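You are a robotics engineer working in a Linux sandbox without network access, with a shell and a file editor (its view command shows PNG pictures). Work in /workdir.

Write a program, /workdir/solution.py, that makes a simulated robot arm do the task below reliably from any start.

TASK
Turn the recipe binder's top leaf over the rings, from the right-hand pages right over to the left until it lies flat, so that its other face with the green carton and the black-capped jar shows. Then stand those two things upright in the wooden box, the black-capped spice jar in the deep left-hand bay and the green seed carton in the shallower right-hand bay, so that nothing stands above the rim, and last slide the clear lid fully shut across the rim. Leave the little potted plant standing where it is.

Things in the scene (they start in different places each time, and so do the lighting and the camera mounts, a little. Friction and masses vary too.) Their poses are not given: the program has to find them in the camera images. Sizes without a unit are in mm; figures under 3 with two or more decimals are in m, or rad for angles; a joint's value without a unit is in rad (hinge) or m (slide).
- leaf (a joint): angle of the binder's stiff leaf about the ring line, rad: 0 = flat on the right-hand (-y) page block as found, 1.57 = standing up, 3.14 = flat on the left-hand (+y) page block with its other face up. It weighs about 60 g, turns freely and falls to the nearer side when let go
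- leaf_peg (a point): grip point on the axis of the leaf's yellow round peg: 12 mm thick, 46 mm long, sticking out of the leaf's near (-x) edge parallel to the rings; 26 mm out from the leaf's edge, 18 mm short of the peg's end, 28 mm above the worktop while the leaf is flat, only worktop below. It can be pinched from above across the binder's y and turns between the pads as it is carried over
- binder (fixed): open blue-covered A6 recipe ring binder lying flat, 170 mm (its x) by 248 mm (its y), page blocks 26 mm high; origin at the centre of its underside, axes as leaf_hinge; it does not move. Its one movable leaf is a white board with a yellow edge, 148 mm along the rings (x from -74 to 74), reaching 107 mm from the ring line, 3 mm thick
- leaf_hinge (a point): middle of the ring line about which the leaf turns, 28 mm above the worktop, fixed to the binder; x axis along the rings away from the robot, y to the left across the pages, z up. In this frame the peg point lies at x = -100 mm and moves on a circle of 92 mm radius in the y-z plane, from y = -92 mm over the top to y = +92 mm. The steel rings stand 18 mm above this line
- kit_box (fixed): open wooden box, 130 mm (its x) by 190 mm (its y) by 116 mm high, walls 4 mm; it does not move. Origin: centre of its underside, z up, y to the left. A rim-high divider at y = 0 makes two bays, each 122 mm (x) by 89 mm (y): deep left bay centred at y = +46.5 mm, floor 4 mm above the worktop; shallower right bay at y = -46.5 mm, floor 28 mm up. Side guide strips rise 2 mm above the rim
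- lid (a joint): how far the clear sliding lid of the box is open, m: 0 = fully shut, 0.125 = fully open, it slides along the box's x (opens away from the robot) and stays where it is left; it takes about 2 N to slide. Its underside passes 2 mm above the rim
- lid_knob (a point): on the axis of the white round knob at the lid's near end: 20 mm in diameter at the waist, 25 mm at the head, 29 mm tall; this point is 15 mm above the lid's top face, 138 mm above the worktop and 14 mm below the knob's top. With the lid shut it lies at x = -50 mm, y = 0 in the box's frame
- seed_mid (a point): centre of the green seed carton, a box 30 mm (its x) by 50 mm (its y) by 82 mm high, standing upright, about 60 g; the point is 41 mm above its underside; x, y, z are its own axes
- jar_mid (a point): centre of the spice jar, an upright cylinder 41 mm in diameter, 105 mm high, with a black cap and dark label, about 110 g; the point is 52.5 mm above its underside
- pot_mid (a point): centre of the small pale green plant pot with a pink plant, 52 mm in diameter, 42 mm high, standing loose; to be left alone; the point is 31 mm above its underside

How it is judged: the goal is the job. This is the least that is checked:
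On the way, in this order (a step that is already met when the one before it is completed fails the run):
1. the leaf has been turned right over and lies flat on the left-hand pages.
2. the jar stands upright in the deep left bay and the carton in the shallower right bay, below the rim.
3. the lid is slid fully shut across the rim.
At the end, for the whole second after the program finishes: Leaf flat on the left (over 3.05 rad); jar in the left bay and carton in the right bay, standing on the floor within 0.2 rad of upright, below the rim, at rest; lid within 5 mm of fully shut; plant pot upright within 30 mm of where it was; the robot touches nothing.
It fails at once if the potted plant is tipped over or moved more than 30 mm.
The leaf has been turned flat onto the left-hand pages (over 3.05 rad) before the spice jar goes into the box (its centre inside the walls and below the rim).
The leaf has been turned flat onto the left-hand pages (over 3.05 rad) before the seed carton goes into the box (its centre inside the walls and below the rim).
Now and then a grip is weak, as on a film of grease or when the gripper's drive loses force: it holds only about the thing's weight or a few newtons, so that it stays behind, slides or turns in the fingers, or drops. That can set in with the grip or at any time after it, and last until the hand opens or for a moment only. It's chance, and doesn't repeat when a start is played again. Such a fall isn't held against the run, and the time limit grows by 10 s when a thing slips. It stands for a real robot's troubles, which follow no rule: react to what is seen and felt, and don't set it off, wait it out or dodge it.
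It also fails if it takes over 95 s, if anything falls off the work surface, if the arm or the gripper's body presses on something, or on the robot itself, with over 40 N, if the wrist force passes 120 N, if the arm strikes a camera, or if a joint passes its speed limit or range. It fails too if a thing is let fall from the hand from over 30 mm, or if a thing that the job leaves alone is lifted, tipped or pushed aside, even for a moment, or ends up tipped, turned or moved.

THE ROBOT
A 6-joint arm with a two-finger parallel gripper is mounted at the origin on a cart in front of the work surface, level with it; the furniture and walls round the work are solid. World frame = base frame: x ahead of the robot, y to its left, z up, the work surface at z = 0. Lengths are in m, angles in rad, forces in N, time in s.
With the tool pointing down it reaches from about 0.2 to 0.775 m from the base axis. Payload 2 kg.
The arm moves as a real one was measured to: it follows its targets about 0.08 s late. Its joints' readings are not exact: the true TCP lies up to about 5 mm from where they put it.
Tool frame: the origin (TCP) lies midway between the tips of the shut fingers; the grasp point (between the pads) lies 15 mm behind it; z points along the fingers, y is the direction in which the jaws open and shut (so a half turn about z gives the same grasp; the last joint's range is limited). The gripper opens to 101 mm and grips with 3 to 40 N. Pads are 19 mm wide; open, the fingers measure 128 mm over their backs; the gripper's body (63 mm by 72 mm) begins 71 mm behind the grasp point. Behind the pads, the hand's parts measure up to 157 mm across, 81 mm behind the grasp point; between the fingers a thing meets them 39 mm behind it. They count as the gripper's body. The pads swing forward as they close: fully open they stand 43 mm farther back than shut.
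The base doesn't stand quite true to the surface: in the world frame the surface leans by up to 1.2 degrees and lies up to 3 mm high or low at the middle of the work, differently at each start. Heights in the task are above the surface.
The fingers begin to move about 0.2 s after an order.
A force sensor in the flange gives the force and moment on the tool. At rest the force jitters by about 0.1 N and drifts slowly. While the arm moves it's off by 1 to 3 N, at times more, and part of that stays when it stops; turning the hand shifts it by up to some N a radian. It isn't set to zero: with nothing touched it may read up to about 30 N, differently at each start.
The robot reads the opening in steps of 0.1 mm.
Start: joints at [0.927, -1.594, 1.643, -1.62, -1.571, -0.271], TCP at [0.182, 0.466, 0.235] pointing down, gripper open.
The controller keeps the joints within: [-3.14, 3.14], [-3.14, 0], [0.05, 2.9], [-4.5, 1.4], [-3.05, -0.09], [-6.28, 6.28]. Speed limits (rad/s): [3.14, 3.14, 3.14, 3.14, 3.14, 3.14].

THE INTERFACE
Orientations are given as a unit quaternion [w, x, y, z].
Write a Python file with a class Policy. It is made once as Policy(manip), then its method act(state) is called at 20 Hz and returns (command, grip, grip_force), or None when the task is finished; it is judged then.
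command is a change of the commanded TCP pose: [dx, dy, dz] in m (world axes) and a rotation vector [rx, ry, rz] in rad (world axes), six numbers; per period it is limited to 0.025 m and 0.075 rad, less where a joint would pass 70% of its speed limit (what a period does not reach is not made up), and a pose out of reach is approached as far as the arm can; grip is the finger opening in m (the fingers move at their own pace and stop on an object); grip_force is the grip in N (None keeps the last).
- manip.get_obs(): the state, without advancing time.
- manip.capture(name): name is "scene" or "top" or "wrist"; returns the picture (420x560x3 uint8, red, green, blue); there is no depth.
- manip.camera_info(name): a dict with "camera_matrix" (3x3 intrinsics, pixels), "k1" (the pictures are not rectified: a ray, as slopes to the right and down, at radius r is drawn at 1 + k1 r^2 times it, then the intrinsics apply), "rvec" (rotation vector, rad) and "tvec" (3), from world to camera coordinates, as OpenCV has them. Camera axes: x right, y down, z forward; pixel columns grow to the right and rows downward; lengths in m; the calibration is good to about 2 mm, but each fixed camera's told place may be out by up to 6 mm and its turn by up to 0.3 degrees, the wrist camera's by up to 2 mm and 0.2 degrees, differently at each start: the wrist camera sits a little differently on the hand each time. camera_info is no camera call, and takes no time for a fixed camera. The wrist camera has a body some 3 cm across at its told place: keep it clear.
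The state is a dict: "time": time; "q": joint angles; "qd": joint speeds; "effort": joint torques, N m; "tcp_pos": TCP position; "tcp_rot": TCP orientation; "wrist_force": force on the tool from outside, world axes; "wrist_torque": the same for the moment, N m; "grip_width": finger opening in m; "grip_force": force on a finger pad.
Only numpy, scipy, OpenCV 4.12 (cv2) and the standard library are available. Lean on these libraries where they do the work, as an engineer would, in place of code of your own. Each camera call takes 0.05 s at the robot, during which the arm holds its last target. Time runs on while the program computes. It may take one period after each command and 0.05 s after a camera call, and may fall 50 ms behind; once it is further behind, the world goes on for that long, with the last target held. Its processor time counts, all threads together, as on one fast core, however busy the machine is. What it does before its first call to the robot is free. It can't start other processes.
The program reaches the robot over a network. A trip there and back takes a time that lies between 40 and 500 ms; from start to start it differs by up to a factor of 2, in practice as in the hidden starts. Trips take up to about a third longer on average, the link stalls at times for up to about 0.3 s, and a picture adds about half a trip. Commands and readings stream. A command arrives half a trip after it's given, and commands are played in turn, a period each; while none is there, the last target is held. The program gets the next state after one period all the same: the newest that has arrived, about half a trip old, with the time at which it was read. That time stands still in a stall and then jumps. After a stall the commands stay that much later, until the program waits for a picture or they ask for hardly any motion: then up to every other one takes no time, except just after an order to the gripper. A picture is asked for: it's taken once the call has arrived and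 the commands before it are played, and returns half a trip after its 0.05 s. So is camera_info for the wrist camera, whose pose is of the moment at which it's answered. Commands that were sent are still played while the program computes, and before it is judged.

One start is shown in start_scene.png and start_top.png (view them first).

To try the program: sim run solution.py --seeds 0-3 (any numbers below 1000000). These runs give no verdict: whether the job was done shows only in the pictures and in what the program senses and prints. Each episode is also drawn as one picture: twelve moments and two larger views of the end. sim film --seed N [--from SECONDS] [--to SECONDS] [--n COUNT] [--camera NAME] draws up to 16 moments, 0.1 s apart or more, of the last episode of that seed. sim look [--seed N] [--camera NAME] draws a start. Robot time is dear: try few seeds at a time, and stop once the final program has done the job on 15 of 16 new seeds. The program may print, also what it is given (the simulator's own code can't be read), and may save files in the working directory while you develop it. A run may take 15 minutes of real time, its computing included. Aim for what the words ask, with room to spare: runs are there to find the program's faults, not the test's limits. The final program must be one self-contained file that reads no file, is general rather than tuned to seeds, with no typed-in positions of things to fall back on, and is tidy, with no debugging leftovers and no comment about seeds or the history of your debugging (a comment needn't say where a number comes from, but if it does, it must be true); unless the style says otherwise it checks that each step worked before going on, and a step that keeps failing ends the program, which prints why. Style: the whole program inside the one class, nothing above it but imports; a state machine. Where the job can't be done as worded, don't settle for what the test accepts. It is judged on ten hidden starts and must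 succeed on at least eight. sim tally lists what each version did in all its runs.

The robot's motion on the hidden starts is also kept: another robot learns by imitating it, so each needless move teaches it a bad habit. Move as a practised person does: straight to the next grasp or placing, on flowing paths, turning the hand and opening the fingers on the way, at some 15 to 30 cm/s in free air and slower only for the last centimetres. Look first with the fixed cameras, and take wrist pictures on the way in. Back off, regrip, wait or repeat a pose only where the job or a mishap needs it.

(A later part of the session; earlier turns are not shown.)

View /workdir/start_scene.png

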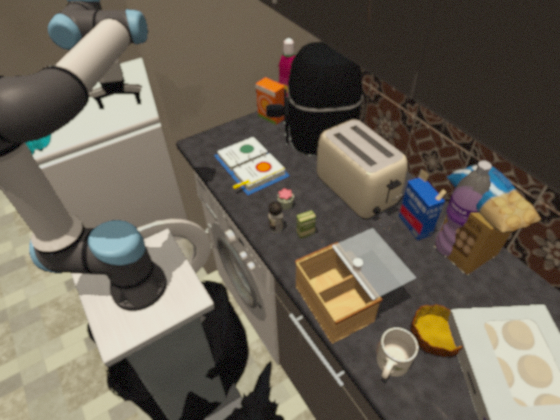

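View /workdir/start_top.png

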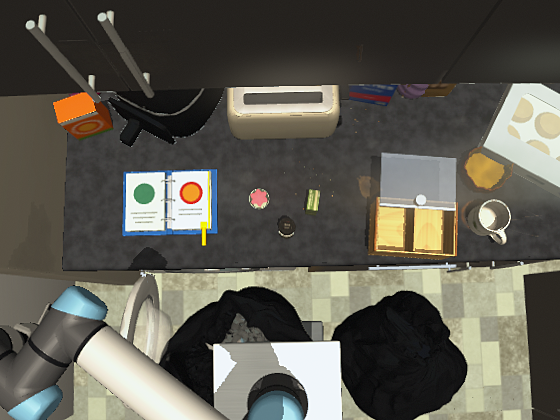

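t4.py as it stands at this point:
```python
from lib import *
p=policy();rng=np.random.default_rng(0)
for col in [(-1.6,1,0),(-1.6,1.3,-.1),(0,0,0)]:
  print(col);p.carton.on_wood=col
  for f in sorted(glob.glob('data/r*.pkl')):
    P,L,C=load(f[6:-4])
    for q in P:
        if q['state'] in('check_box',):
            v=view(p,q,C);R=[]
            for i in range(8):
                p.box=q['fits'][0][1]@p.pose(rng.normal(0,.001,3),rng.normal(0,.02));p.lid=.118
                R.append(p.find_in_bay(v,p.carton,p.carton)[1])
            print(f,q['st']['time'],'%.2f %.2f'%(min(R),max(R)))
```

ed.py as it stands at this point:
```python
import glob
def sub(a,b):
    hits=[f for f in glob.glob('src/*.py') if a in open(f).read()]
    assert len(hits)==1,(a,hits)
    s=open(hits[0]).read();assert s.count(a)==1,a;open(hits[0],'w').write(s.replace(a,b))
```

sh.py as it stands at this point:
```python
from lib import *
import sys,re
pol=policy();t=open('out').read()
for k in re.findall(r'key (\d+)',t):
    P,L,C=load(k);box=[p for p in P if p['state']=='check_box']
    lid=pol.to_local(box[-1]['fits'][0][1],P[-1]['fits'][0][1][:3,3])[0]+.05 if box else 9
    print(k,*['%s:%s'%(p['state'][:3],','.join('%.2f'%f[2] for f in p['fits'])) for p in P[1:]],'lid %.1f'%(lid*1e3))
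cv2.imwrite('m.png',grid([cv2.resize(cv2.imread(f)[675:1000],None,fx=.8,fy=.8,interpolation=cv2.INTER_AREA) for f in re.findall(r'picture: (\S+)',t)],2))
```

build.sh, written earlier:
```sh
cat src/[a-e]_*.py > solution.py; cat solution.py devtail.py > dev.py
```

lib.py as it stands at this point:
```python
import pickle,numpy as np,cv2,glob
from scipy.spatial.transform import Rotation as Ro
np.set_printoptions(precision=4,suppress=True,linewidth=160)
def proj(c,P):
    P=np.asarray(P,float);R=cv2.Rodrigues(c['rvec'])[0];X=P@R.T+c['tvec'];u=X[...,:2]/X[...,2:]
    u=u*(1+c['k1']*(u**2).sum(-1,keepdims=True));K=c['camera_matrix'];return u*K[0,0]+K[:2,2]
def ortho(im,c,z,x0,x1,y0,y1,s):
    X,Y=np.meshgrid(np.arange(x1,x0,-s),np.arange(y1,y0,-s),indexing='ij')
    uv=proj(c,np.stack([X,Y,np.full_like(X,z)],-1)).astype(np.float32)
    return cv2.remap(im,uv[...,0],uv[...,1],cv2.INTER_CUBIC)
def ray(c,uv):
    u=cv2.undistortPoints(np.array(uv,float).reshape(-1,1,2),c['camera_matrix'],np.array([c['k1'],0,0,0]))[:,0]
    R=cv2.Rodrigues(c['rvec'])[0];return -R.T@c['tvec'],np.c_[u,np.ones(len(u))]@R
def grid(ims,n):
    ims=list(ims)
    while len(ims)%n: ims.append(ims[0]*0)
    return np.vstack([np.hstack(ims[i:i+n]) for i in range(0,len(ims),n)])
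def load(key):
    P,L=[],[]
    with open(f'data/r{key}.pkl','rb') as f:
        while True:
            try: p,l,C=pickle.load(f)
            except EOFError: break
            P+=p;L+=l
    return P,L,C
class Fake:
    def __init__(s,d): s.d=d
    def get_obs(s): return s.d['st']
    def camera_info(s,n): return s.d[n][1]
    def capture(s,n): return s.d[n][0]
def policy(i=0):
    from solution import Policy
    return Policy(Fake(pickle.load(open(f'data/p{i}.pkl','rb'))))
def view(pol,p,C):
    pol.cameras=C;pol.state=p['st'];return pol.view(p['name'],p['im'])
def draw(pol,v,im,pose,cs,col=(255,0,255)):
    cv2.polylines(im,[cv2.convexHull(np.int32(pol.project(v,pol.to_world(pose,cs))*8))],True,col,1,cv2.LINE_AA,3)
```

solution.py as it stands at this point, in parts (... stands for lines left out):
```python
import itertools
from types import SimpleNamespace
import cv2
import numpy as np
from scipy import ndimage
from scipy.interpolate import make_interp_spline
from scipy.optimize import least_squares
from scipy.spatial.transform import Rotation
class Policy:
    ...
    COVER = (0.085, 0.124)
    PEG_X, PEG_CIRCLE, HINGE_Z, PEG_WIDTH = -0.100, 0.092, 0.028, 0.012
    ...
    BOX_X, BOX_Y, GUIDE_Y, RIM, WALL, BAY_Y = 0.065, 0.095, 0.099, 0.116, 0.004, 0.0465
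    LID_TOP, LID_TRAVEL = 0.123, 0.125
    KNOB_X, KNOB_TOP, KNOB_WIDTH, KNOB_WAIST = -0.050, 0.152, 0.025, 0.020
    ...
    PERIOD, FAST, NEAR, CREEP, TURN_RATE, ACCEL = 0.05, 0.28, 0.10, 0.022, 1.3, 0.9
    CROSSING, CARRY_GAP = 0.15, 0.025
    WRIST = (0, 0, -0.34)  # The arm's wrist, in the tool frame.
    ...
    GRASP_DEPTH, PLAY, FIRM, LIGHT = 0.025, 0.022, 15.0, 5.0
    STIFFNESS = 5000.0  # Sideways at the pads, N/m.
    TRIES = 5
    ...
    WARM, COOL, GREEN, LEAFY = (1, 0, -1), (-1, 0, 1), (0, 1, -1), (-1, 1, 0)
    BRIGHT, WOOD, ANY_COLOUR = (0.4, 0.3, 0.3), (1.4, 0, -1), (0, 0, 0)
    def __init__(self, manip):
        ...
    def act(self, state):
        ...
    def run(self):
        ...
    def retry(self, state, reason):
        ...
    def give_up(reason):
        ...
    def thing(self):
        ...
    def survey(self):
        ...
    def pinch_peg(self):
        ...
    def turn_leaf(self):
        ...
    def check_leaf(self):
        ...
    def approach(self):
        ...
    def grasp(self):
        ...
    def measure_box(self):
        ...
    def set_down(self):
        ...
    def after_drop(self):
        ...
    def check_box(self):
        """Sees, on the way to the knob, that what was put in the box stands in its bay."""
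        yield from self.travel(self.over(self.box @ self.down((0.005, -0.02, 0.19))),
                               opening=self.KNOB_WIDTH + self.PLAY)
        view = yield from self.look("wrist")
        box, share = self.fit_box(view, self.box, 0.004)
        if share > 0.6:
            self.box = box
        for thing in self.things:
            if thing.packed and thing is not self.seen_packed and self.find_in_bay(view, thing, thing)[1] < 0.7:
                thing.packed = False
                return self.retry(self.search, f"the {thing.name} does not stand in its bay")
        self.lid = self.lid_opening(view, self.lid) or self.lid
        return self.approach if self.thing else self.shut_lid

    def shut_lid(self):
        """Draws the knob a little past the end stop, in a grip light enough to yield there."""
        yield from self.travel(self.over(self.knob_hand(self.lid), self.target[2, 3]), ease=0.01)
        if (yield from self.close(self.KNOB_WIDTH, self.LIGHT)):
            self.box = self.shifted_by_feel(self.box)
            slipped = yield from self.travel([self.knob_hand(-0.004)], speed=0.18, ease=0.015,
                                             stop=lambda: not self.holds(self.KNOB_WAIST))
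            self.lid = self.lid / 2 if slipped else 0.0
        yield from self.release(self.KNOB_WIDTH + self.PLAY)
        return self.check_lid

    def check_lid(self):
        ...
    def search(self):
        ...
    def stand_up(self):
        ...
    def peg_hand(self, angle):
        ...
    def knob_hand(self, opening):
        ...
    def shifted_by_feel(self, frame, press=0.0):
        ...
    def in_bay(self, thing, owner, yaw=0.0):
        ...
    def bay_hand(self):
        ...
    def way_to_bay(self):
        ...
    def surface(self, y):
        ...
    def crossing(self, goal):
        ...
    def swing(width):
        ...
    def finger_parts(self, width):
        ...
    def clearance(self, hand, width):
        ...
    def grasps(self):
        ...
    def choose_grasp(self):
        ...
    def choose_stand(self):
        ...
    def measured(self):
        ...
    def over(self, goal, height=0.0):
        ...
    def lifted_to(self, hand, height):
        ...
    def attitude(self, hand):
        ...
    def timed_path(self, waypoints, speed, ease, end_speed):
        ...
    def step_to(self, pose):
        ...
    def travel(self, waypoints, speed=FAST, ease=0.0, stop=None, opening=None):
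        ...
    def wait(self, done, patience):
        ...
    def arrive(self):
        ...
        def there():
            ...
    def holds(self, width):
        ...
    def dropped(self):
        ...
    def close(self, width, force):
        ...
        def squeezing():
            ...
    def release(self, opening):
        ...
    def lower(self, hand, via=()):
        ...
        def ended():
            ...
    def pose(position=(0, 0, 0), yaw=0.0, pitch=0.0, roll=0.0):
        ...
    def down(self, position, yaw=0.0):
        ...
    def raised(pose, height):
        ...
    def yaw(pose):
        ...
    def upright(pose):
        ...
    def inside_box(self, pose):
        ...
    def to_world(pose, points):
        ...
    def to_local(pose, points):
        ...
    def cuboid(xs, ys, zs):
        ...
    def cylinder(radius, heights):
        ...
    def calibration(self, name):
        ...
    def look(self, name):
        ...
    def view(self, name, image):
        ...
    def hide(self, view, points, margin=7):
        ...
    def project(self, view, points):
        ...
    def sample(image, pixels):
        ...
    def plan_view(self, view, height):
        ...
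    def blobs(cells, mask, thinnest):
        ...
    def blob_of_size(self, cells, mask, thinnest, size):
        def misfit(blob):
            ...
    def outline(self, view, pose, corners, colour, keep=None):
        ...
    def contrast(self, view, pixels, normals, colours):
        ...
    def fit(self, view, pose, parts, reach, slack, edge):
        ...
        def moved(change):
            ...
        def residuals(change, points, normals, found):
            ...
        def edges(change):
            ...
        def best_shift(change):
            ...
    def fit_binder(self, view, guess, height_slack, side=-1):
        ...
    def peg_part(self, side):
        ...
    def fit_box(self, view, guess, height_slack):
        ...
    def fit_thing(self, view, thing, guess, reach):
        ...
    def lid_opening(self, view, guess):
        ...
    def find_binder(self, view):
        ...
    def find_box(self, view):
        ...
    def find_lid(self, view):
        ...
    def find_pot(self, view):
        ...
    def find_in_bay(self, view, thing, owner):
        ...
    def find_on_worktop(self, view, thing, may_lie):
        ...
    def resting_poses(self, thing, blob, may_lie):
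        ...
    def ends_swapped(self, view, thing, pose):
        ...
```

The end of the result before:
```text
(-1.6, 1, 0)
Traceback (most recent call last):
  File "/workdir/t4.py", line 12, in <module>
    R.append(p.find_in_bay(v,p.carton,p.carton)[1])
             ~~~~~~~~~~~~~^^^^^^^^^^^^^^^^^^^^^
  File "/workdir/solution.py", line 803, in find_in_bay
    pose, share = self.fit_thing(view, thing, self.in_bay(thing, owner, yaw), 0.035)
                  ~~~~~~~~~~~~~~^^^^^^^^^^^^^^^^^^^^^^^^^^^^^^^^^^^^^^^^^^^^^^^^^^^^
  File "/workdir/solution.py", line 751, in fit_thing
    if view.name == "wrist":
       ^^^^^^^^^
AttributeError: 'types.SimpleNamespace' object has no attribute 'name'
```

```bash
cd /workdir; sed -i "s/pol.cameras=C;/pol.cameras=C;C[p['name']].name=p['name'];/" lib.py; python3 t4.py | pr -3 -t -w 130; wc -l solution.py
```

```text
(-1.6, 1, 0)				   (-1.6, 1.3, -0.1)			      (0, 0, 0)
data/r110624.pkl 23.7917 0.96 0.96	   data/r110624.pkl 23.7917 0.97 0.97	      data/r110624.pkl 23.7917 0.93 1.00
data/r163714.pkl 25.5333 0.83 0.87	   data/r163714.pkl 25.5333 0.80 0.85	      data/r163714.pkl 25.5333 0.90 0.96
data/r176216.pkl 36.8417 0.93 0.98	   data/r176216.pkl 36.8417 0.93 1.00	      data/r176216.pkl 36.8417 0.93 1.00
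data/r204442.pkl 24.4667 0.82 0.87	   data/r204442.pkl 24.4667 0.82 0.85	      data/r204442.pkl 24.4667 0.93 0.93
data/r209154.pkl 24.4417 0.80 0.84	   data/r209154.pkl 24.4417 0.77 0.82	      data/r209154.pkl 24.4417 0.86 0.93
data/r220247.pkl 25.675 0.94 0.95	   data/r220247.pkl 25.675 0.96 1.00	      data/r220247.pkl 25.675 0.92 1.00
data/r56528.pkl 26.0583 1.00 1.00	   data/r56528.pkl 26.0583 1.00 1.00	      data/r56528.pkl 26.0583 1.00 1.00
data/r66242.pkl 24.3083 0.88 0.95	   data/r66242.pkl 24.3083 0.81 0.91	      data/r66242.pkl 24.3083 0.86 0.94
data/r66741.pkl 14.4167 0.22 0.29	   data/r66741.pkl 14.4167 0.20 0.29	      data/r66741.pkl 14.4167 0.45 0.51
data/r66741.pkl 41.9833 0.84 0.90	   data/r66741.pkl 41.9833 0.85 0.90	      data/r66741.pkl 41.9833 0.94 1.00
data/r941354.pkl 23.7917 0.64 0.95	   data/r941354.pkl 23.7917 0.90 0.94	      data/r941354.pkl 23.7917 0.96 1.00
data/r98138.pkl 26.5917 0.90 0.95	   data/r98138.pkl 26.5917 0.95 0.96	      data/r98138.pkl 26.5917 0.99 1.00
857 solution.py
```

```bash
cd /workdir; python3 - <<'E'
from ed import sub
sub("thing, thing)[1] < 0.7:","thing, thing)[1] < 0.55:")
sub('''        if (yield from self.close(self.KNOB_WIDTH, self.LIGHT)):''','''        width = (self.KNOB_WIDTH + self.KNOB_WAIST) / 2
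        if (yield from self.close(width, self.LIGHT)):''')
E
sh build.sh; sed -n '330,$p' solution.py | tail -n +85 | head -330; sim run solution.py --seeds 200-207 | tee out | grep -v drawn; python3 sh.py
```

View /workdir/m.png

```text
    def lifted_to(self, hand, height):
        """The hand raised to `height`, and drawn back if its wrist would rise under the wall cabinets."""
        rise = max(height - hand[2, 3], 0)
        lifted = self.raised(hand, rise)
        lifted[0, 3] -= np.clip(self.to_world(hand, self.WRIST)[0] - 0.54, 0, rise / 2)
        return lifted

    def attitude(self, hand):
        """The hand's lean (a level rotation vector) and its yaw; blending these never winds up the wrist."""
        lean, _ = Rotation.align_vectors(hand[:3, 2], (0, 0, -1))
        return np.append(lean.as_rotvec()[:2], self.yaw(lean.as_matrix().T @ hand[:3, :3]))

    def timed_path(self, waypoints, speed, ease, end_speed):
        """The hand's pose for each period along the waypoints, with the corners rounded."""
        lever, knots = speed / self.TURN_RATE, []
        for pose in (self.target, *waypoints):
            knot = np.append(pose[:3, 3], lever * self.attitude(pose))
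            if len(knots) > 1 and np.linalg.norm(knot - knots[-1]) < 0.008:
                knots.pop()
            if not knots or np.linalg.norm(knot - knots[-1]) > 2e-4:
                knots.append(knot)
        if len(knots) < 2:
            return []
        line, t = [knots[0]], np.linspace(0, 1, 120)[:, None]
        for before, corner, after in zip(knots, knots[1:], knots[2:]):
            enter, leave = (corner + leg * min(0.49, 0.05 / np.linalg.norm(leg))
                            for leg in (before - corner, after - corner))
            line.extend((1 - t) ** 2 * enter + 2 * t * (1 - t) * corner + t ** 2 * leave)
        line = np.array(line + [knots[-1]])
        lengths = np.append(0, np.cumsum(np.linalg.norm(np.diff(line, axis=0), axis=1)))
        curve = make_interp_spline(lengths, line, k=1)

        s = np.linspace(0, lengths[-1], 30 + int(lengths[-1] / 0.0015))
        bend = np.linalg.norm(np.gradient(np.gradient(curve(s), s, axis=0), s, axis=0), axis=1)
        limit = np.minimum(np.where(s[-1] - s < ease, end_speed, speed) ** 2, 1.5 * self.ACCEL / (bend + 1e-6))
        limit[[0, -1]] = 0
        speeds = np.sqrt((limit + 2 * self.ACCEL * np.abs(s[:, None] - s)).min(1))
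        times = np.append(0, np.cumsum(2 * s[1] / (speeds[1:] + speeds[:-1])))
        ticks = np.linspace(0, times[-1], int(times[-1] / self.PERIOD) + 2)[1:]
        samples = curve(np.interp(ticks, times, s))
        lean, yaw = (Rotation.from_rotvec(samples[:, 3:] / lever * axes) for axes in ((1, 1, 0), (0, 0, 1)))
        poses = np.tile(self.down((0, 0, 0)), (len(samples), 1, 1))
        poses[:, :3, :3] = (lean * yaw).as_matrix() @ poses[:, :3, :3]
        poses[:, :3, 3] = samples[:, :3]
        return poses

    def step_to(self, pose):
        turn = Rotation.from_matrix(pose[:3, :3] @ self.target[:3, :3].T).as_rotvec()
        command = np.append(pose[:3, 3] - self.target[:3, 3], turn)
        self.target = pose
        return command

    def travel(self, waypoints, speed=FAST, ease=0.0, stop=None, opening=None):
        """Moves along the waypoints, more slowly for the last `ease` metres.

        Returns True if `stop` cut the move short. The fingers go to `opening` once under way.
        """
        origin = self.target[:3, 3]
        for pose in self.timed_path(waypoints, speed, ease, self.NEAR):
            if opening and np.linalg.norm(pose[:3, 3] - origin) > 0.03:
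                self.grip = opening
            yield self.step_to(pose)
            if stop and stop():
                return True
        self.grip = opening or self.grip
        return False

    def wait(self, done, patience):
        for _ in range(round(patience / self.PERIOD)):
            if done():
                return True
            yield np.zeros(6)
        return done()

    def arrive(self):
        """Waits for the readings to reach the target; if they never do, the target follows them."""
        def there():
            error = np.abs(self.measured() - self.target)
            return error[:3, 3].max() < 0.001 and error.max() < 0.01

        if not (yield from self.wait(there, 1.2)):
            self.target = self.measured()
        self.rest_force = self.state["wrist_force"]

    def holds(self, width):
        return self.state["grip_width"] > width - 0.006

    def dropped(self):
        return not self.holds(self.width)

    def close(self, width, force):
        """Shuts the fingers; True once they have stopped on something of about this width."""
        def squeezing():
            return self.state["grip_width"] < width + 0.005 and self.state["grip_force"] > 0.5 * force

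        self.grip, self.force = 0.0, force
        yield from self.wait(lambda: squeezing() or not self.holds(width), 1.6)
        return squeezing() and self.holds(width)

    def release(self, opening):
        loose = min(self.state["grip_width"] + 0.002, opening - 0.001)
        self.grip = opening
        yield from self.wait(lambda: self.state["grip_width"] > loose, 1.6)

    def lower(self, hand, via=()):
        """Lowers the held thing to about `hand`, easing the grip so that it yields; True if felt to land."""
        def ended():
            return self.dropped() or self.state["wrist_force"][2] - self.rest_force[2] > 3

        way = [*via, self.raised(hand, -0.002)]
        for pose in self.timed_path(way, self.FAST, self.GRASP_DEPTH + 0.004, self.CREEP):
            if self.dropped():
                return False
            if np.linalg.norm(pose[:3, 3] - hand[:3, 3]) < 0.012:
                self.force = self.LIGHT
            yield self.step_to(pose)
        return (yield from self.travel([self.raised(hand, -0.008)], speed=0.006, stop=ended))

    # ---------------------------------------------------------------- geometry

    @staticmethod
    def pose(position=(0, 0, 0), yaw=0.0, pitch=0.0, roll=0.0):
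        pose = np.eye(4)
        pose[:3, :3] = Rotation.from_euler("ZYX", [yaw, pitch, roll]).as_matrix()
        pose[:3, 3] = position
        return pose

    def down(self, position, yaw=0.0):
        """The hand pointing down, its camera side towards `yaw`, its jaws across that."""
        return self.pose(position, yaw, roll=np.pi)

    @staticmethod
    def raised(pose, height):
        pose = pose.copy()
        pose[2, 3] += height
        return pose

    @staticmethod
    def yaw(pose):
        return np.arctan2(pose[1, 0], pose[0, 0])

    @staticmethod
    def upright(pose):
        return pose[2, 2] > 0.9

    def inside_box(self, pose):
        x, y, _ = self.to_local(self.box, pose[:3, 3])
        return abs(x) < self.BOX_X and abs(y) < self.BOX_Y

    @staticmethod
    def to_world(pose, points):
        return np.asarray(points) @ pose[:3, :3].T + pose[:3, 3]

    @staticmethod
    def to_local(pose, points):
        return (np.asarray(points) - pose[:3, 3]) @ pose[:3, :3]

    @staticmethod
    def cuboid(xs, ys, zs):
        return np.array(list(itertools.product(xs, ys, zs)))

    @staticmethod
    def cylinder(radius, heights):
        angles = np.linspace(0, 2 * np.pi, 20, endpoint=False)
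        return np.array([(radius * np.cos(a), radius * np.sin(a), z) for z in heights for a in angles])

    # ------------------------------------------------------------------ vision

    def calibration(self, name):
        """A camera's lens and its pose, which for the wrist camera is relative to the hand."""
        info = self.manip.camera_info(name)
        inverse = self.pose(np.ravel(info["tvec"]))
        inverse[:3, :3] = Rotation.from_rotvec(np.ravel(info["rvec"])).as_matrix()
        if name == "wrist":
            inverse = inverse @ self.measured()
        return SimpleNamespace(name=name, matrix=np.array(info["camera_matrix"]), k1=info["k1"],
                               pose=np.linalg.inv(inverse))

    def look(self, name):
        """Takes a picture; for the wrist camera, once the arm has made up its lag."""
        if name == "wrist":
            yield from (np.zeros(6), np.zeros(6))
        image = self.manip.capture(name)
        self.state = self.manip.get_obs()
        yield from self.arrive()
        return self.view(name, image)

    def view(self, name, image):
        """A picture in log colours with its camera; `clear` marks the pixels that the hand does not hide."""
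        view = SimpleNamespace(**vars(self.cameras[name]), log=np.log(image + np.float32(6)))
        view.smooth = cv2.GaussianBlur(view.log, (0, 0), 0.9)
        view.clear = np.pad(np.ones(np.subtract(image.shape[:2], 6), np.uint8), 3)
        if name == "wrist":
            hand = self.measured()
            view.pose = hand @ view.pose
            body = self.cuboid((-0.032, 0.012), (-0.05, 0.05), (-0.08, -0.13))
            for part in (body, *self.finger_parts(self.state["grip_width"])):
                self.hide(view, self.to_world(hand, part))
        return view

    def hide(self, view, points, margin=7):
        hull = cv2.convexHull(np.int32(self.project(view, points)))
        cv2.fillConvexPoly(view.clear, hull, 0)
        cv2.polylines(view.clear, [hull], True, 0, 2 * margin)

    def project(self, view, points):
        local = self.to_local(view.pose, points)
        slope = local[..., :2] / np.maximum(local[..., 2:], 0.02)
        slope *= 1 + view.k1 * np.minimum((slope ** 2).sum(-1, keepdims=True), 1.5)
        return slope * np.diag(view.matrix)[:2] + view.matrix[:2, 2]

    @staticmethod
    def sample(image, pixels):
        return cv2.remap(image, np.float32(pixels), None, cv2.INTER_LINEAR)

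    def plan_view(self, view, height):
        """The picture laid on a level plane over the worktop: 2 mm cells, white-balanced."""
        x, y = np.meshgrid(np.arange(0.33, 0.67, 0.002), np.arange(-0.6, 0.6, 0.002))
        cells = np.dstack([x, y, np.full_like(x, height)])
        colour = cv2.blur(self.sample(view.log, self.project(view, cells)), (3, 3))
        return cells, colour - np.median(colour[::4, ::4], axis=(0, 1))

    @staticmethod
    def blobs(cells, mask, thinnest):
        """The centre, long side, short side and heading of the long side of each patch."""
        disc = cv2.getStructuringElement(cv2.MORPH_ELLIPSE, (thinnest, thinnest))
        mask = cv2.morphologyEx(np.uint8(mask), cv2.MORPH_OPEN, disc)
        for contour in cv2.findContours(mask, cv2.RETR_EXTERNAL, cv2.CHAIN_APPROX_SIMPLE)[0]:
            if cv2.contourArea(contour) > 40:
                points = np.float32(cells[contour[:, 0, 1], contour[:, 0, 0], :2])
                centre, (a, b), angle = cv2.minAreaRect(points)
                heading = np.radians((angle + 90 * (a < b) + 90) % 180 - 90)
                yield SimpleNamespace(centre=centre, size=np.array([max(a, b), min(a, b)]), heading=heading)

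    def blob_of_size(self, cells, mask, thinnest, size):
        def misfit(blob):
            return np.abs(np.log(blob.size / size)).max()
        return min((b for b in self.blobs(cells, mask, thinnest) if misfit(b) < 0.45), key=misfit, default=None)

    def outline(self, view, pose, corners, colour, keep=None):
        """Points on a convex solid's silhouette, in its frame, and their outward image normals."""
        pixels = self.project(view, self.to_world(pose, corners))
        ring = cv2.convexHull(np.float32(pixels), returnPoints=False)[:, 0]
        ring = np.append(ring, ring[0])
        sides = np.diff(pixels[ring], axis=0)
        lengths = np.linalg.norm(sides, axis=1)
        ends = np.cumsum(lengths)
        stations = (np.arange(90) + 0.5) / 90 * ends[-1]
        side = np.searchsorted(ends, stations)
        share = ((ends[side] - stations) / lengths[side])[:, None]
        points = share * corners[ring[side]] + (1 - share) * corners[ring[side + 1]]
        normals = sides[side][:, ::-1] * (1, -1) / lengths[side, None]
        kept = keep(points) if keep else slice(None)
        return points[kept], normals[kept], np.tile(colour, (90, 1))[kept]

    def contrast(self, view, pixels, normals, colours):
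        """How much more of its colour lies just inside each pixel than just outside."""
        inside, outside = pixels - 1.5 * normals[:, None], pixels + 1.5 * normals[:, None]
        difference = self.sample(view.smooth, inside) - self.sample(view.smooth, outside)
        step = np.einsum("ijk,ik->ij", difference, colours) if colours.any() else np.abs(difference).max(-1)
        seen = self.sample(view.clear, pixels) > 0
        return step * seen, seen

    def fit(self, view, pose, parts, reach, slack, edge):
        """Moves a model onto the picture's edges; returns its pose and the share of edges matched.

        parts: arguments to outline(); reach: how far off the model may be; slack: the
        expected error in height and in yaw; edge: the contrast of a clear edge.
        """
        def moved(change):
            result = self.pose(yaw=change[3]) @ pose
            result[:3, 3] = pose[:3, 3] + change[:3]
            return result

        def residuals(change, points, normals, found):
            misses = ((self.project(view, self.to_world(moved(change), points)) - found) * normals).sum(1)
            softened = np.sign(misses) * np.sqrt(np.log1p(misses ** 2))
            return np.append(0.5 * softened, change / spread)

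        def edges(change):
            outlines = [self.outline(view, moved(change), *part) for part in parts]
            points, normals, colours = map(np.vstack, zip(*outlines))
            return points, self.project(view, self.to_world(moved(change), points)), normals, colours

        def best_shift(change):
            _, pixels, normals, colours = (array[::2] for array in edges(change))
            steps, _ = self.contrast(view, pixels[:, None] + shifts, normals, colours)
            scores = np.tanh(steps / edge / 2).sum(0)
            return scores.max(), change, shifts[scores.argmax()]

        spread = np.array([reach, reach, *slack])
        sight = pose[:3, 3] - view.pose[:3, 3]
        span = reach * view.matrix[0, 0] / np.linalg.norm(sight)
        shifts = np.mgrid[-span:span:2, -span:span:2].reshape(2, -1).T
        rises = np.array([0, -1.2, 1.2] if slack[0] > 0.003 else [0]) * slack[0]
        _, change, shift = max((best_shift(np.append(rise * sight / sight[2], 0)) for rise in rises),
                               key=lambda trial: trial[0])
        for band in (min(7, span), 4, 2.5):
            points, pixels, normals, colours = edges(change)
            pixels, shift = pixels + shift, 0
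            probes = pixels[:, None] + np.linspace(-band, band, 29)[:, None] * normals[:, None]
            steps, seen = self.contrast(view, probes, normals, colours)
            found = probes[np.arange(len(probes)), steps.argmax(1)]
            good = seen.all(1) & (steps.max(1) > edge / 2)
            if good.sum() < 12:
                return pose, 0.0
            change = least_squares(residuals, change, x_scale=spread, method="lm", ftol=1e-3,
                                   args=(points[good], normals[good], found[good])).x
        _, pixels, normals, colours = edges(change)
        steps, seen = self.contrast(view, pixels[:, None], normals, colours)
        matched = seen & (ndimage.median_filter(steps, (5, 1)) > edge / 2)
        return moved(change), matched.sum() / max(seen.sum(), 20)

    def fit_binder(self, view, guess, height_slack, side=-1):
        """Fits the cover together with the peg, lying on the right (-1) or on the left (+1)."""
        x, y = self.COVER
        cover = self.cuboid((-x, x), (-y, y), (0, 0.003))
        parts = [(cover, self.COOL), self.peg_part(side)]
        return self.fit(view, guess, parts, 0.02, (height_slack, 0.05), 0.3)

    def peg_part(self, side):
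        peg = self.cylinder(self.PEG_WIDTH / 2, (-0.018, 0.026))[:, ::-1]
        peg += self.PEG_X, side * self.PEG_CIRCLE, self.HINGE_Z
        return peg, self.WARM, lambda points: points[:, 0] < -self.COVER[0]

    def fit_box(self, view, guess, height_slack):
        """Fits the near and side walls; the lid hides the far one."""
        walls = self.cuboid((-self.BOX_X, self.BOX_X), (-self.BOX_Y, self.BOX_Y), (0, self.RIM))
        guides = self.cuboid((-self.BOX_X, self.BOX_X), (-self.GUIDE_Y, self.GUIDE_Y), (self.RIM + 0.002,))
        part = np.vstack([walls, guides]), self.WOOD, lambda points: points[:, 0] < self.BOX_X - 0.005
seed 200: ran (29.73 s, 0.13 s of it while the program computed)
  peaks (forces smoothed over 0.04 s; joint_speed as a share of its limit): {'wrist_N': 13.63, 'joint_speed': 0.24}
  printed:
    Done: leaf turned, jar and carton packed, lid shut.
seed 201: ran (28.37 s, 0.12 s of it while the program computed)
  peaks (forces smoothed over 0.04 s; joint_speed as a share of its limit): {'wrist_N': 18.36, 'joint_speed': 0.24}
  printed:
    Done: leaf turned, jar and carton packed, lid shut.
seed 202: ran (30.07 s, 0.13 s of it while the program computed)
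  peaks (forces smoothed over 0.04 s; joint_speed as a share of its limit): {'wrist_N': 26.5, 'joint_speed': 0.25}
  printed:
    Done: leaf turned, jar and carton packed, lid shut.
seed 203: ran (29.87 s, 0.24 s of it while the program computed)
  peaks (forces smoothed over 0.04 s; joint_speed as a share of its limit): {'wrist_N': 14.81, 'joint_speed': 0.25}
  printed:
    Done: leaf turned, jar and carton packed, lid shut.
seed 204: ran (30.52 s, 0.13 s of it while the program computed)
  peaks (forces smoothed over 0.04 s; joint_speed as a share of its limit): {'wrist_N': 16.16, 'joint_speed': 0.25}
  printed:
    Done: leaf turned, jar and carton packed, lid shut.
seed 205: ran (29.97 s, 0.15 s of it while the program computed)
  peaks (forces smoothed over 0.04 s; joint_speed as a share of its limit): {'wrist_N': 14.33, 'joint_speed': 0.23}
  printed:
    Done: leaf turned, jar and carton packed, lid shut.
seed 206: ran (30.19 s, 0.24 s of it while the program computed)
  peaks (forces smoothed over 0.04 s; joint_speed as a share of its limit): {'wrist_N': 15.68, 'joint_speed': 0.23}
  printed:
    Done: leaf turned, jar and carton packed, lid shut.
seed 207: ran (35.27 s, 0.12 s of it while the program computed)
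  peaks (forces smoothed over 0.04 s; joint_speed as a share of its limit): {'wrist_N': 13.87, 'joint_speed': 0.41}
  printed:
    22.2 s: the carton slipped out.
    Done: leaf turned, jar and carton packed, lid shut.
8 run
```

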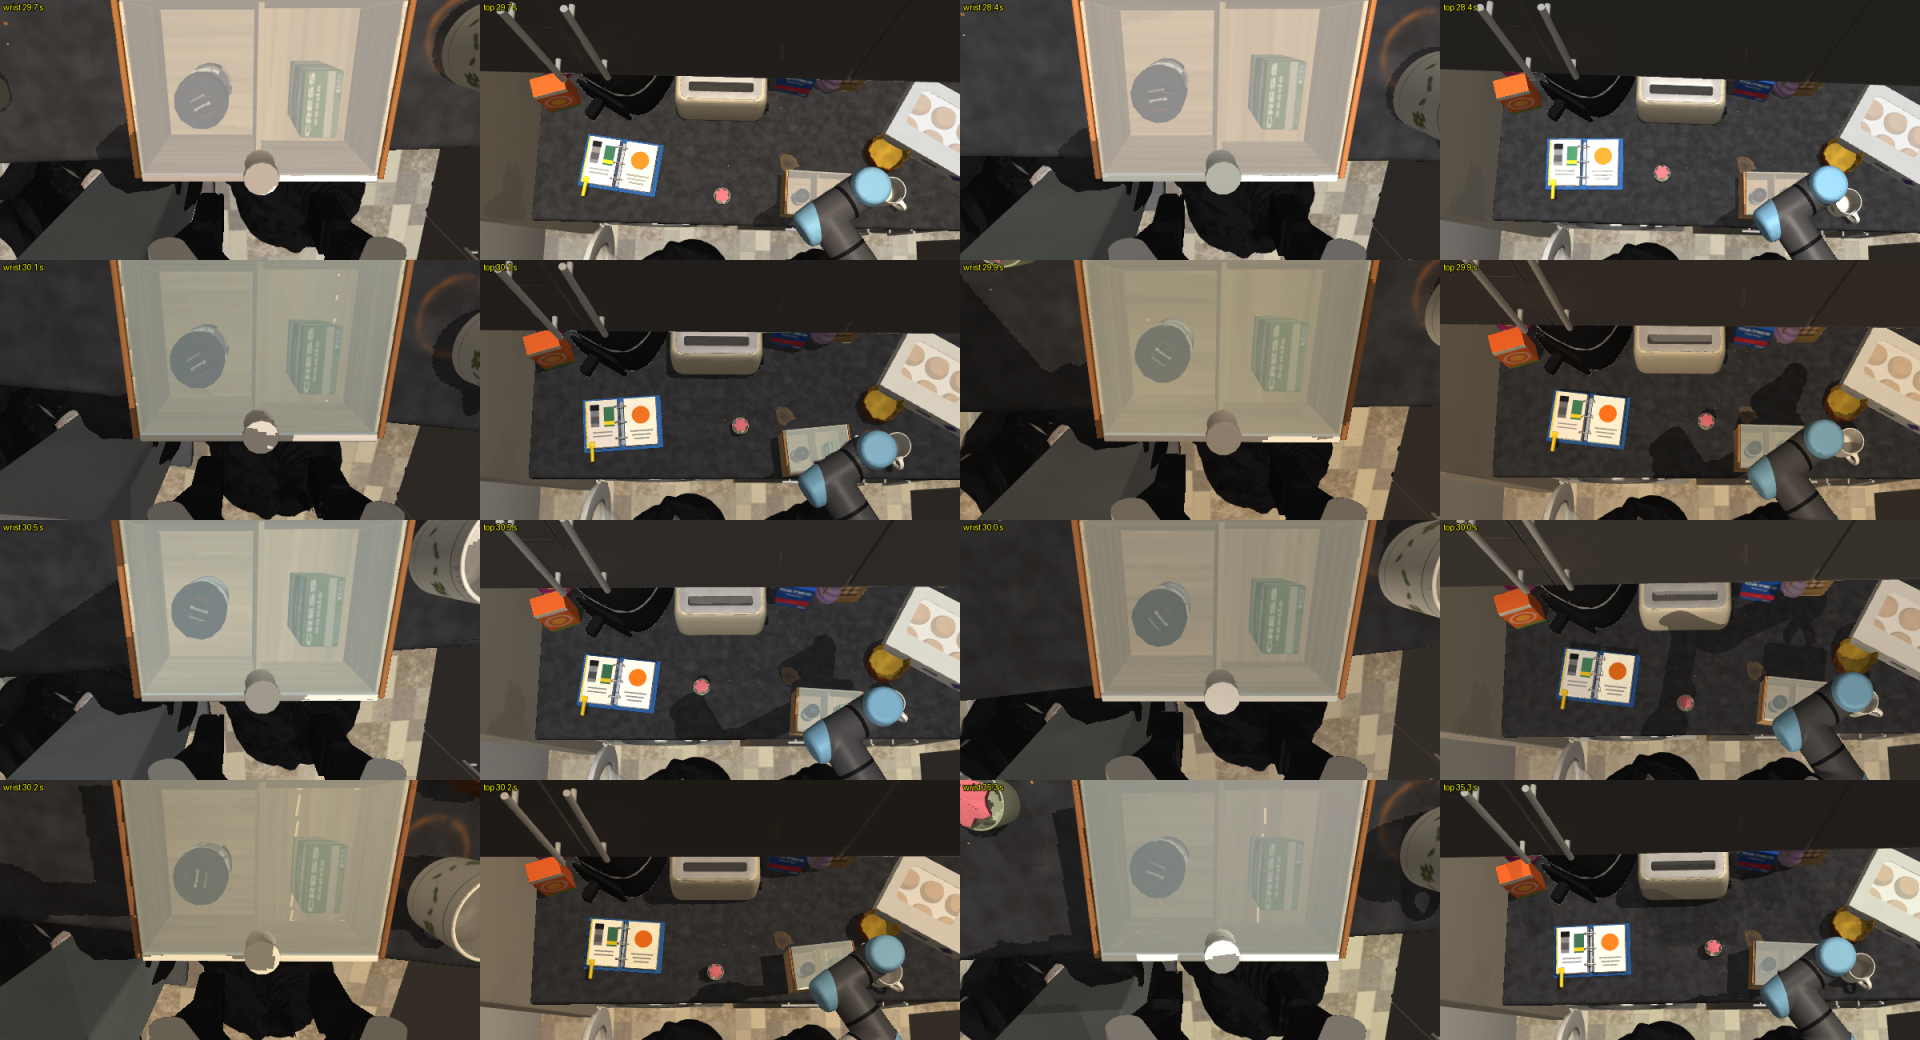

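```bash
cd /workdir; sim run solution.py --seeds 208-215 | tee out | grep -v drawn; python3 sh.py
```

View /workdir/m.png

```text
seed 208: ran (28.05 s, 0.13 s of it while the program computed)
  peaks (forces smoothed over 0.04 s; joint_speed as a share of its limit): {'wrist_N': 20.05, 'joint_speed': 0.3}
  printed:
    Done: leaf turned, jar and carton packed, lid shut.
seed 209: ran (29.79 s, 0.13 s of it while the program computed)
  peaks (forces smoothed over 0.04 s; joint_speed as a share of its limit): {'wrist_N': 16.11, 'joint_speed': 0.28}
  printed:
    Done: leaf turned, jar and carton packed, lid shut.
seed 210: ran (30.32 s, 0.26 s of it while the program computed)
  peaks (forces smoothed over 0.04 s; joint_speed as a share of its limit): {'wrist_N': 13.03, 'joint_speed': 0.24}
  printed:
    Done: leaf turned, jar and carton packed, lid shut.
seed 211: ran (30.84 s, 0.12 s of it while the program computed)
  peaks (forces smoothed over 0.04 s; joint_speed as a share of its limit): {'wrist_N': 18.63, 'joint_speed': 0.25}
  printed:
    18.7 s: the carton slipped out.
    Done: leaf turned, jar and carton packed, lid shut.
seed 212: ran (29.72 s, 0.12 s of it while the program computed)
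  peaks (forces smoothed over 0.04 s; joint_speed as a share of its limit): {'wrist_N': 26.36, 'joint_speed': 0.24}
  printed:
    Done: leaf turned, jar and carton packed, lid shut.
seed 213: ran (29.17 s, 0.16 s of it while the program computed)
  peaks (forces smoothed over 0.04 s; joint_speed as a share of its limit): {'wrist_N': 15.24, 'joint_speed': 0.23}
  printed:
    Done: leaf turned, jar and carton packed, lid shut.
seed 214: ran (29.57 s, 0.14 s of it while the program computed)
  peaks (forces smoothed over 0.04 s; joint_speed as a share of its limit): {'wrist_N': 16.53, 'joint_speed': 0.24}
  printed:
    Done: leaf turned, jar and carton packed, lid shut.
seed 215: ran (30.0 s, 0.14 s of it while the program computed)
  peaks (forces smoothed over 0.04 s; joint_speed as a share of its limit): {'wrist_N': 15.04, 'joint_speed': 0.25}
  printed:
    Done: leaf turned, jar and carton packed, lid shut.
8 run
```

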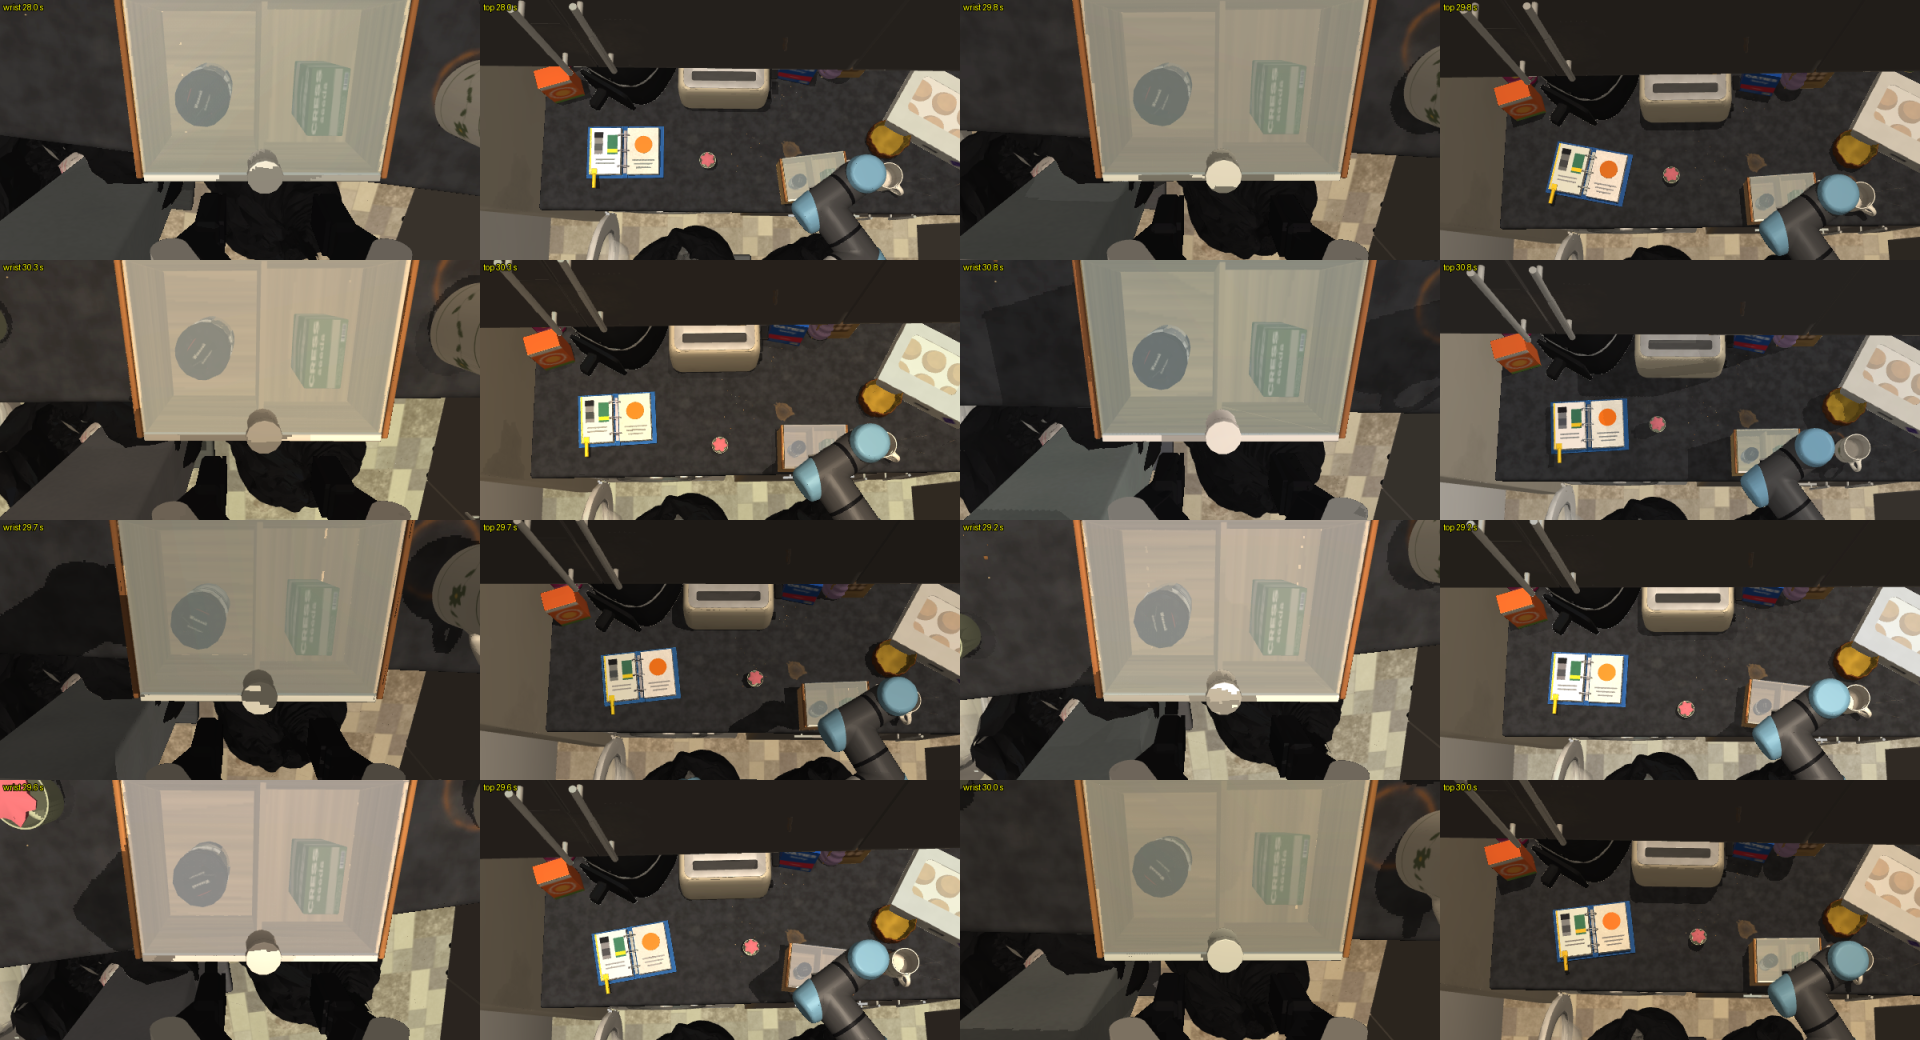

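```bash
cd /workdir; a=$(sim film --seed 207 --from 21.5 --to 22.6 --n 6 --camera wrist | grep -o '/workdir.*png'); b=$(sim film --seed 211 --from 18 --to 19.1 --n 6 --camera wrist| grep -o '/workdir.*png'); python3 -c "
import cv2,numpy as np
cv2.imwrite('m2.png',np.vstack([cv2.imread('$a'),cv2.imread('$b')]))"; sim tally | tail -20; grep -nE "seed|open\(|pickle|print\(" solution.py
```

View /workdir/m2.png

```text
versions 1-2: 18 runs
version 3, dev.py: 1 runs, on seeds 0; peak wrist force 45 N, highest fall 0 mm, largest shift of a thing to be left alone 0 mm
version 4, cal.py: 2 runs, on seeds 0-1; peak wrist force 62 N, highest fall 0 mm, largest shift of a thing to be left alone 0 mm
version 5, dev.py: 4 runs, on seeds 0-3; peak wrist force 29 N, highest fall 0 mm, largest shift of a thing to be left alone 0 mm
version 6, tam.py: 1 runs, on seeds 4; peak wrist force 6 N, highest fall 907 mm, largest shift of a thing to be left alone 0 mm
version 7, tam.py: 1 runs, on seeds 3; peak wrist force 14 N, highest fall 82 mm, largest shift of a thing to be left alone 7 mm
version 8, dev.py: 6 runs, on seeds 5-10; peak wrist force 21 N, highest fall 0 mm, largest shift of a thing to be left alone 0 mm
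version 9, tam.py: 2 runs, on seeds 5-6; peak wrist force 21 N, highest fall 106 mm, largest shift of a thing to be left alone 0 mm
version 10, tam.py: 1 runs, on seeds 5; peak wrist force 21 N, highest fall 105 mm, largest shift of a thing to be left alone 0 mm
version 11, tam.py: 1 runs, on seeds 5; peak wrist force 21 N, highest fall 0 mm, largest shift of a thing to be left alone 0 mm
version 12, solution.py: 8 runs, on seeds 100-107; peak wrist force 20 N, highest fall 0 mm, largest shift of a thing to be left alone 0 mm
version 13, dev.py: 1 runs, on seeds 101; peak wrist force 20 N, highest fall 0 mm, largest shift of a thing to be left alone 0 mm
version 14, solution.py as it stands: 16 runs, on seeds 200-215; peak wrist force 26 N, highest fall 0 mm, largest shift of a thing to be left alone 0 mm
80:        print(f"{self.state['time']:.1f} s: {reason}.")
85:        print(f"Giving up: {reason}.")
243:        print("Done: leaf turned, jar and carton packed, lid shut.")
```

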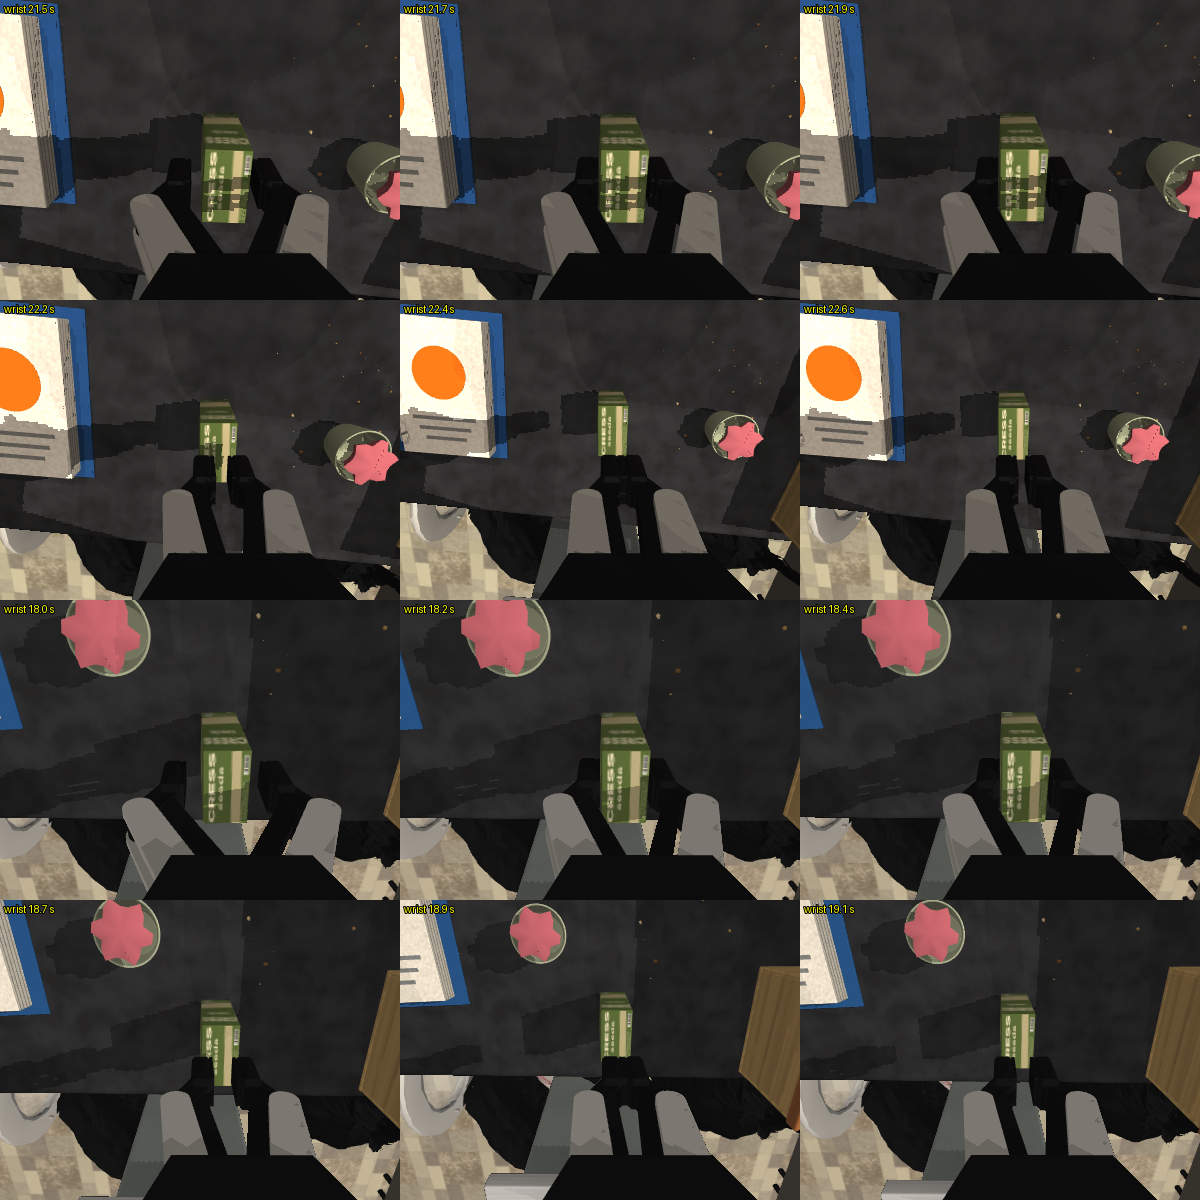

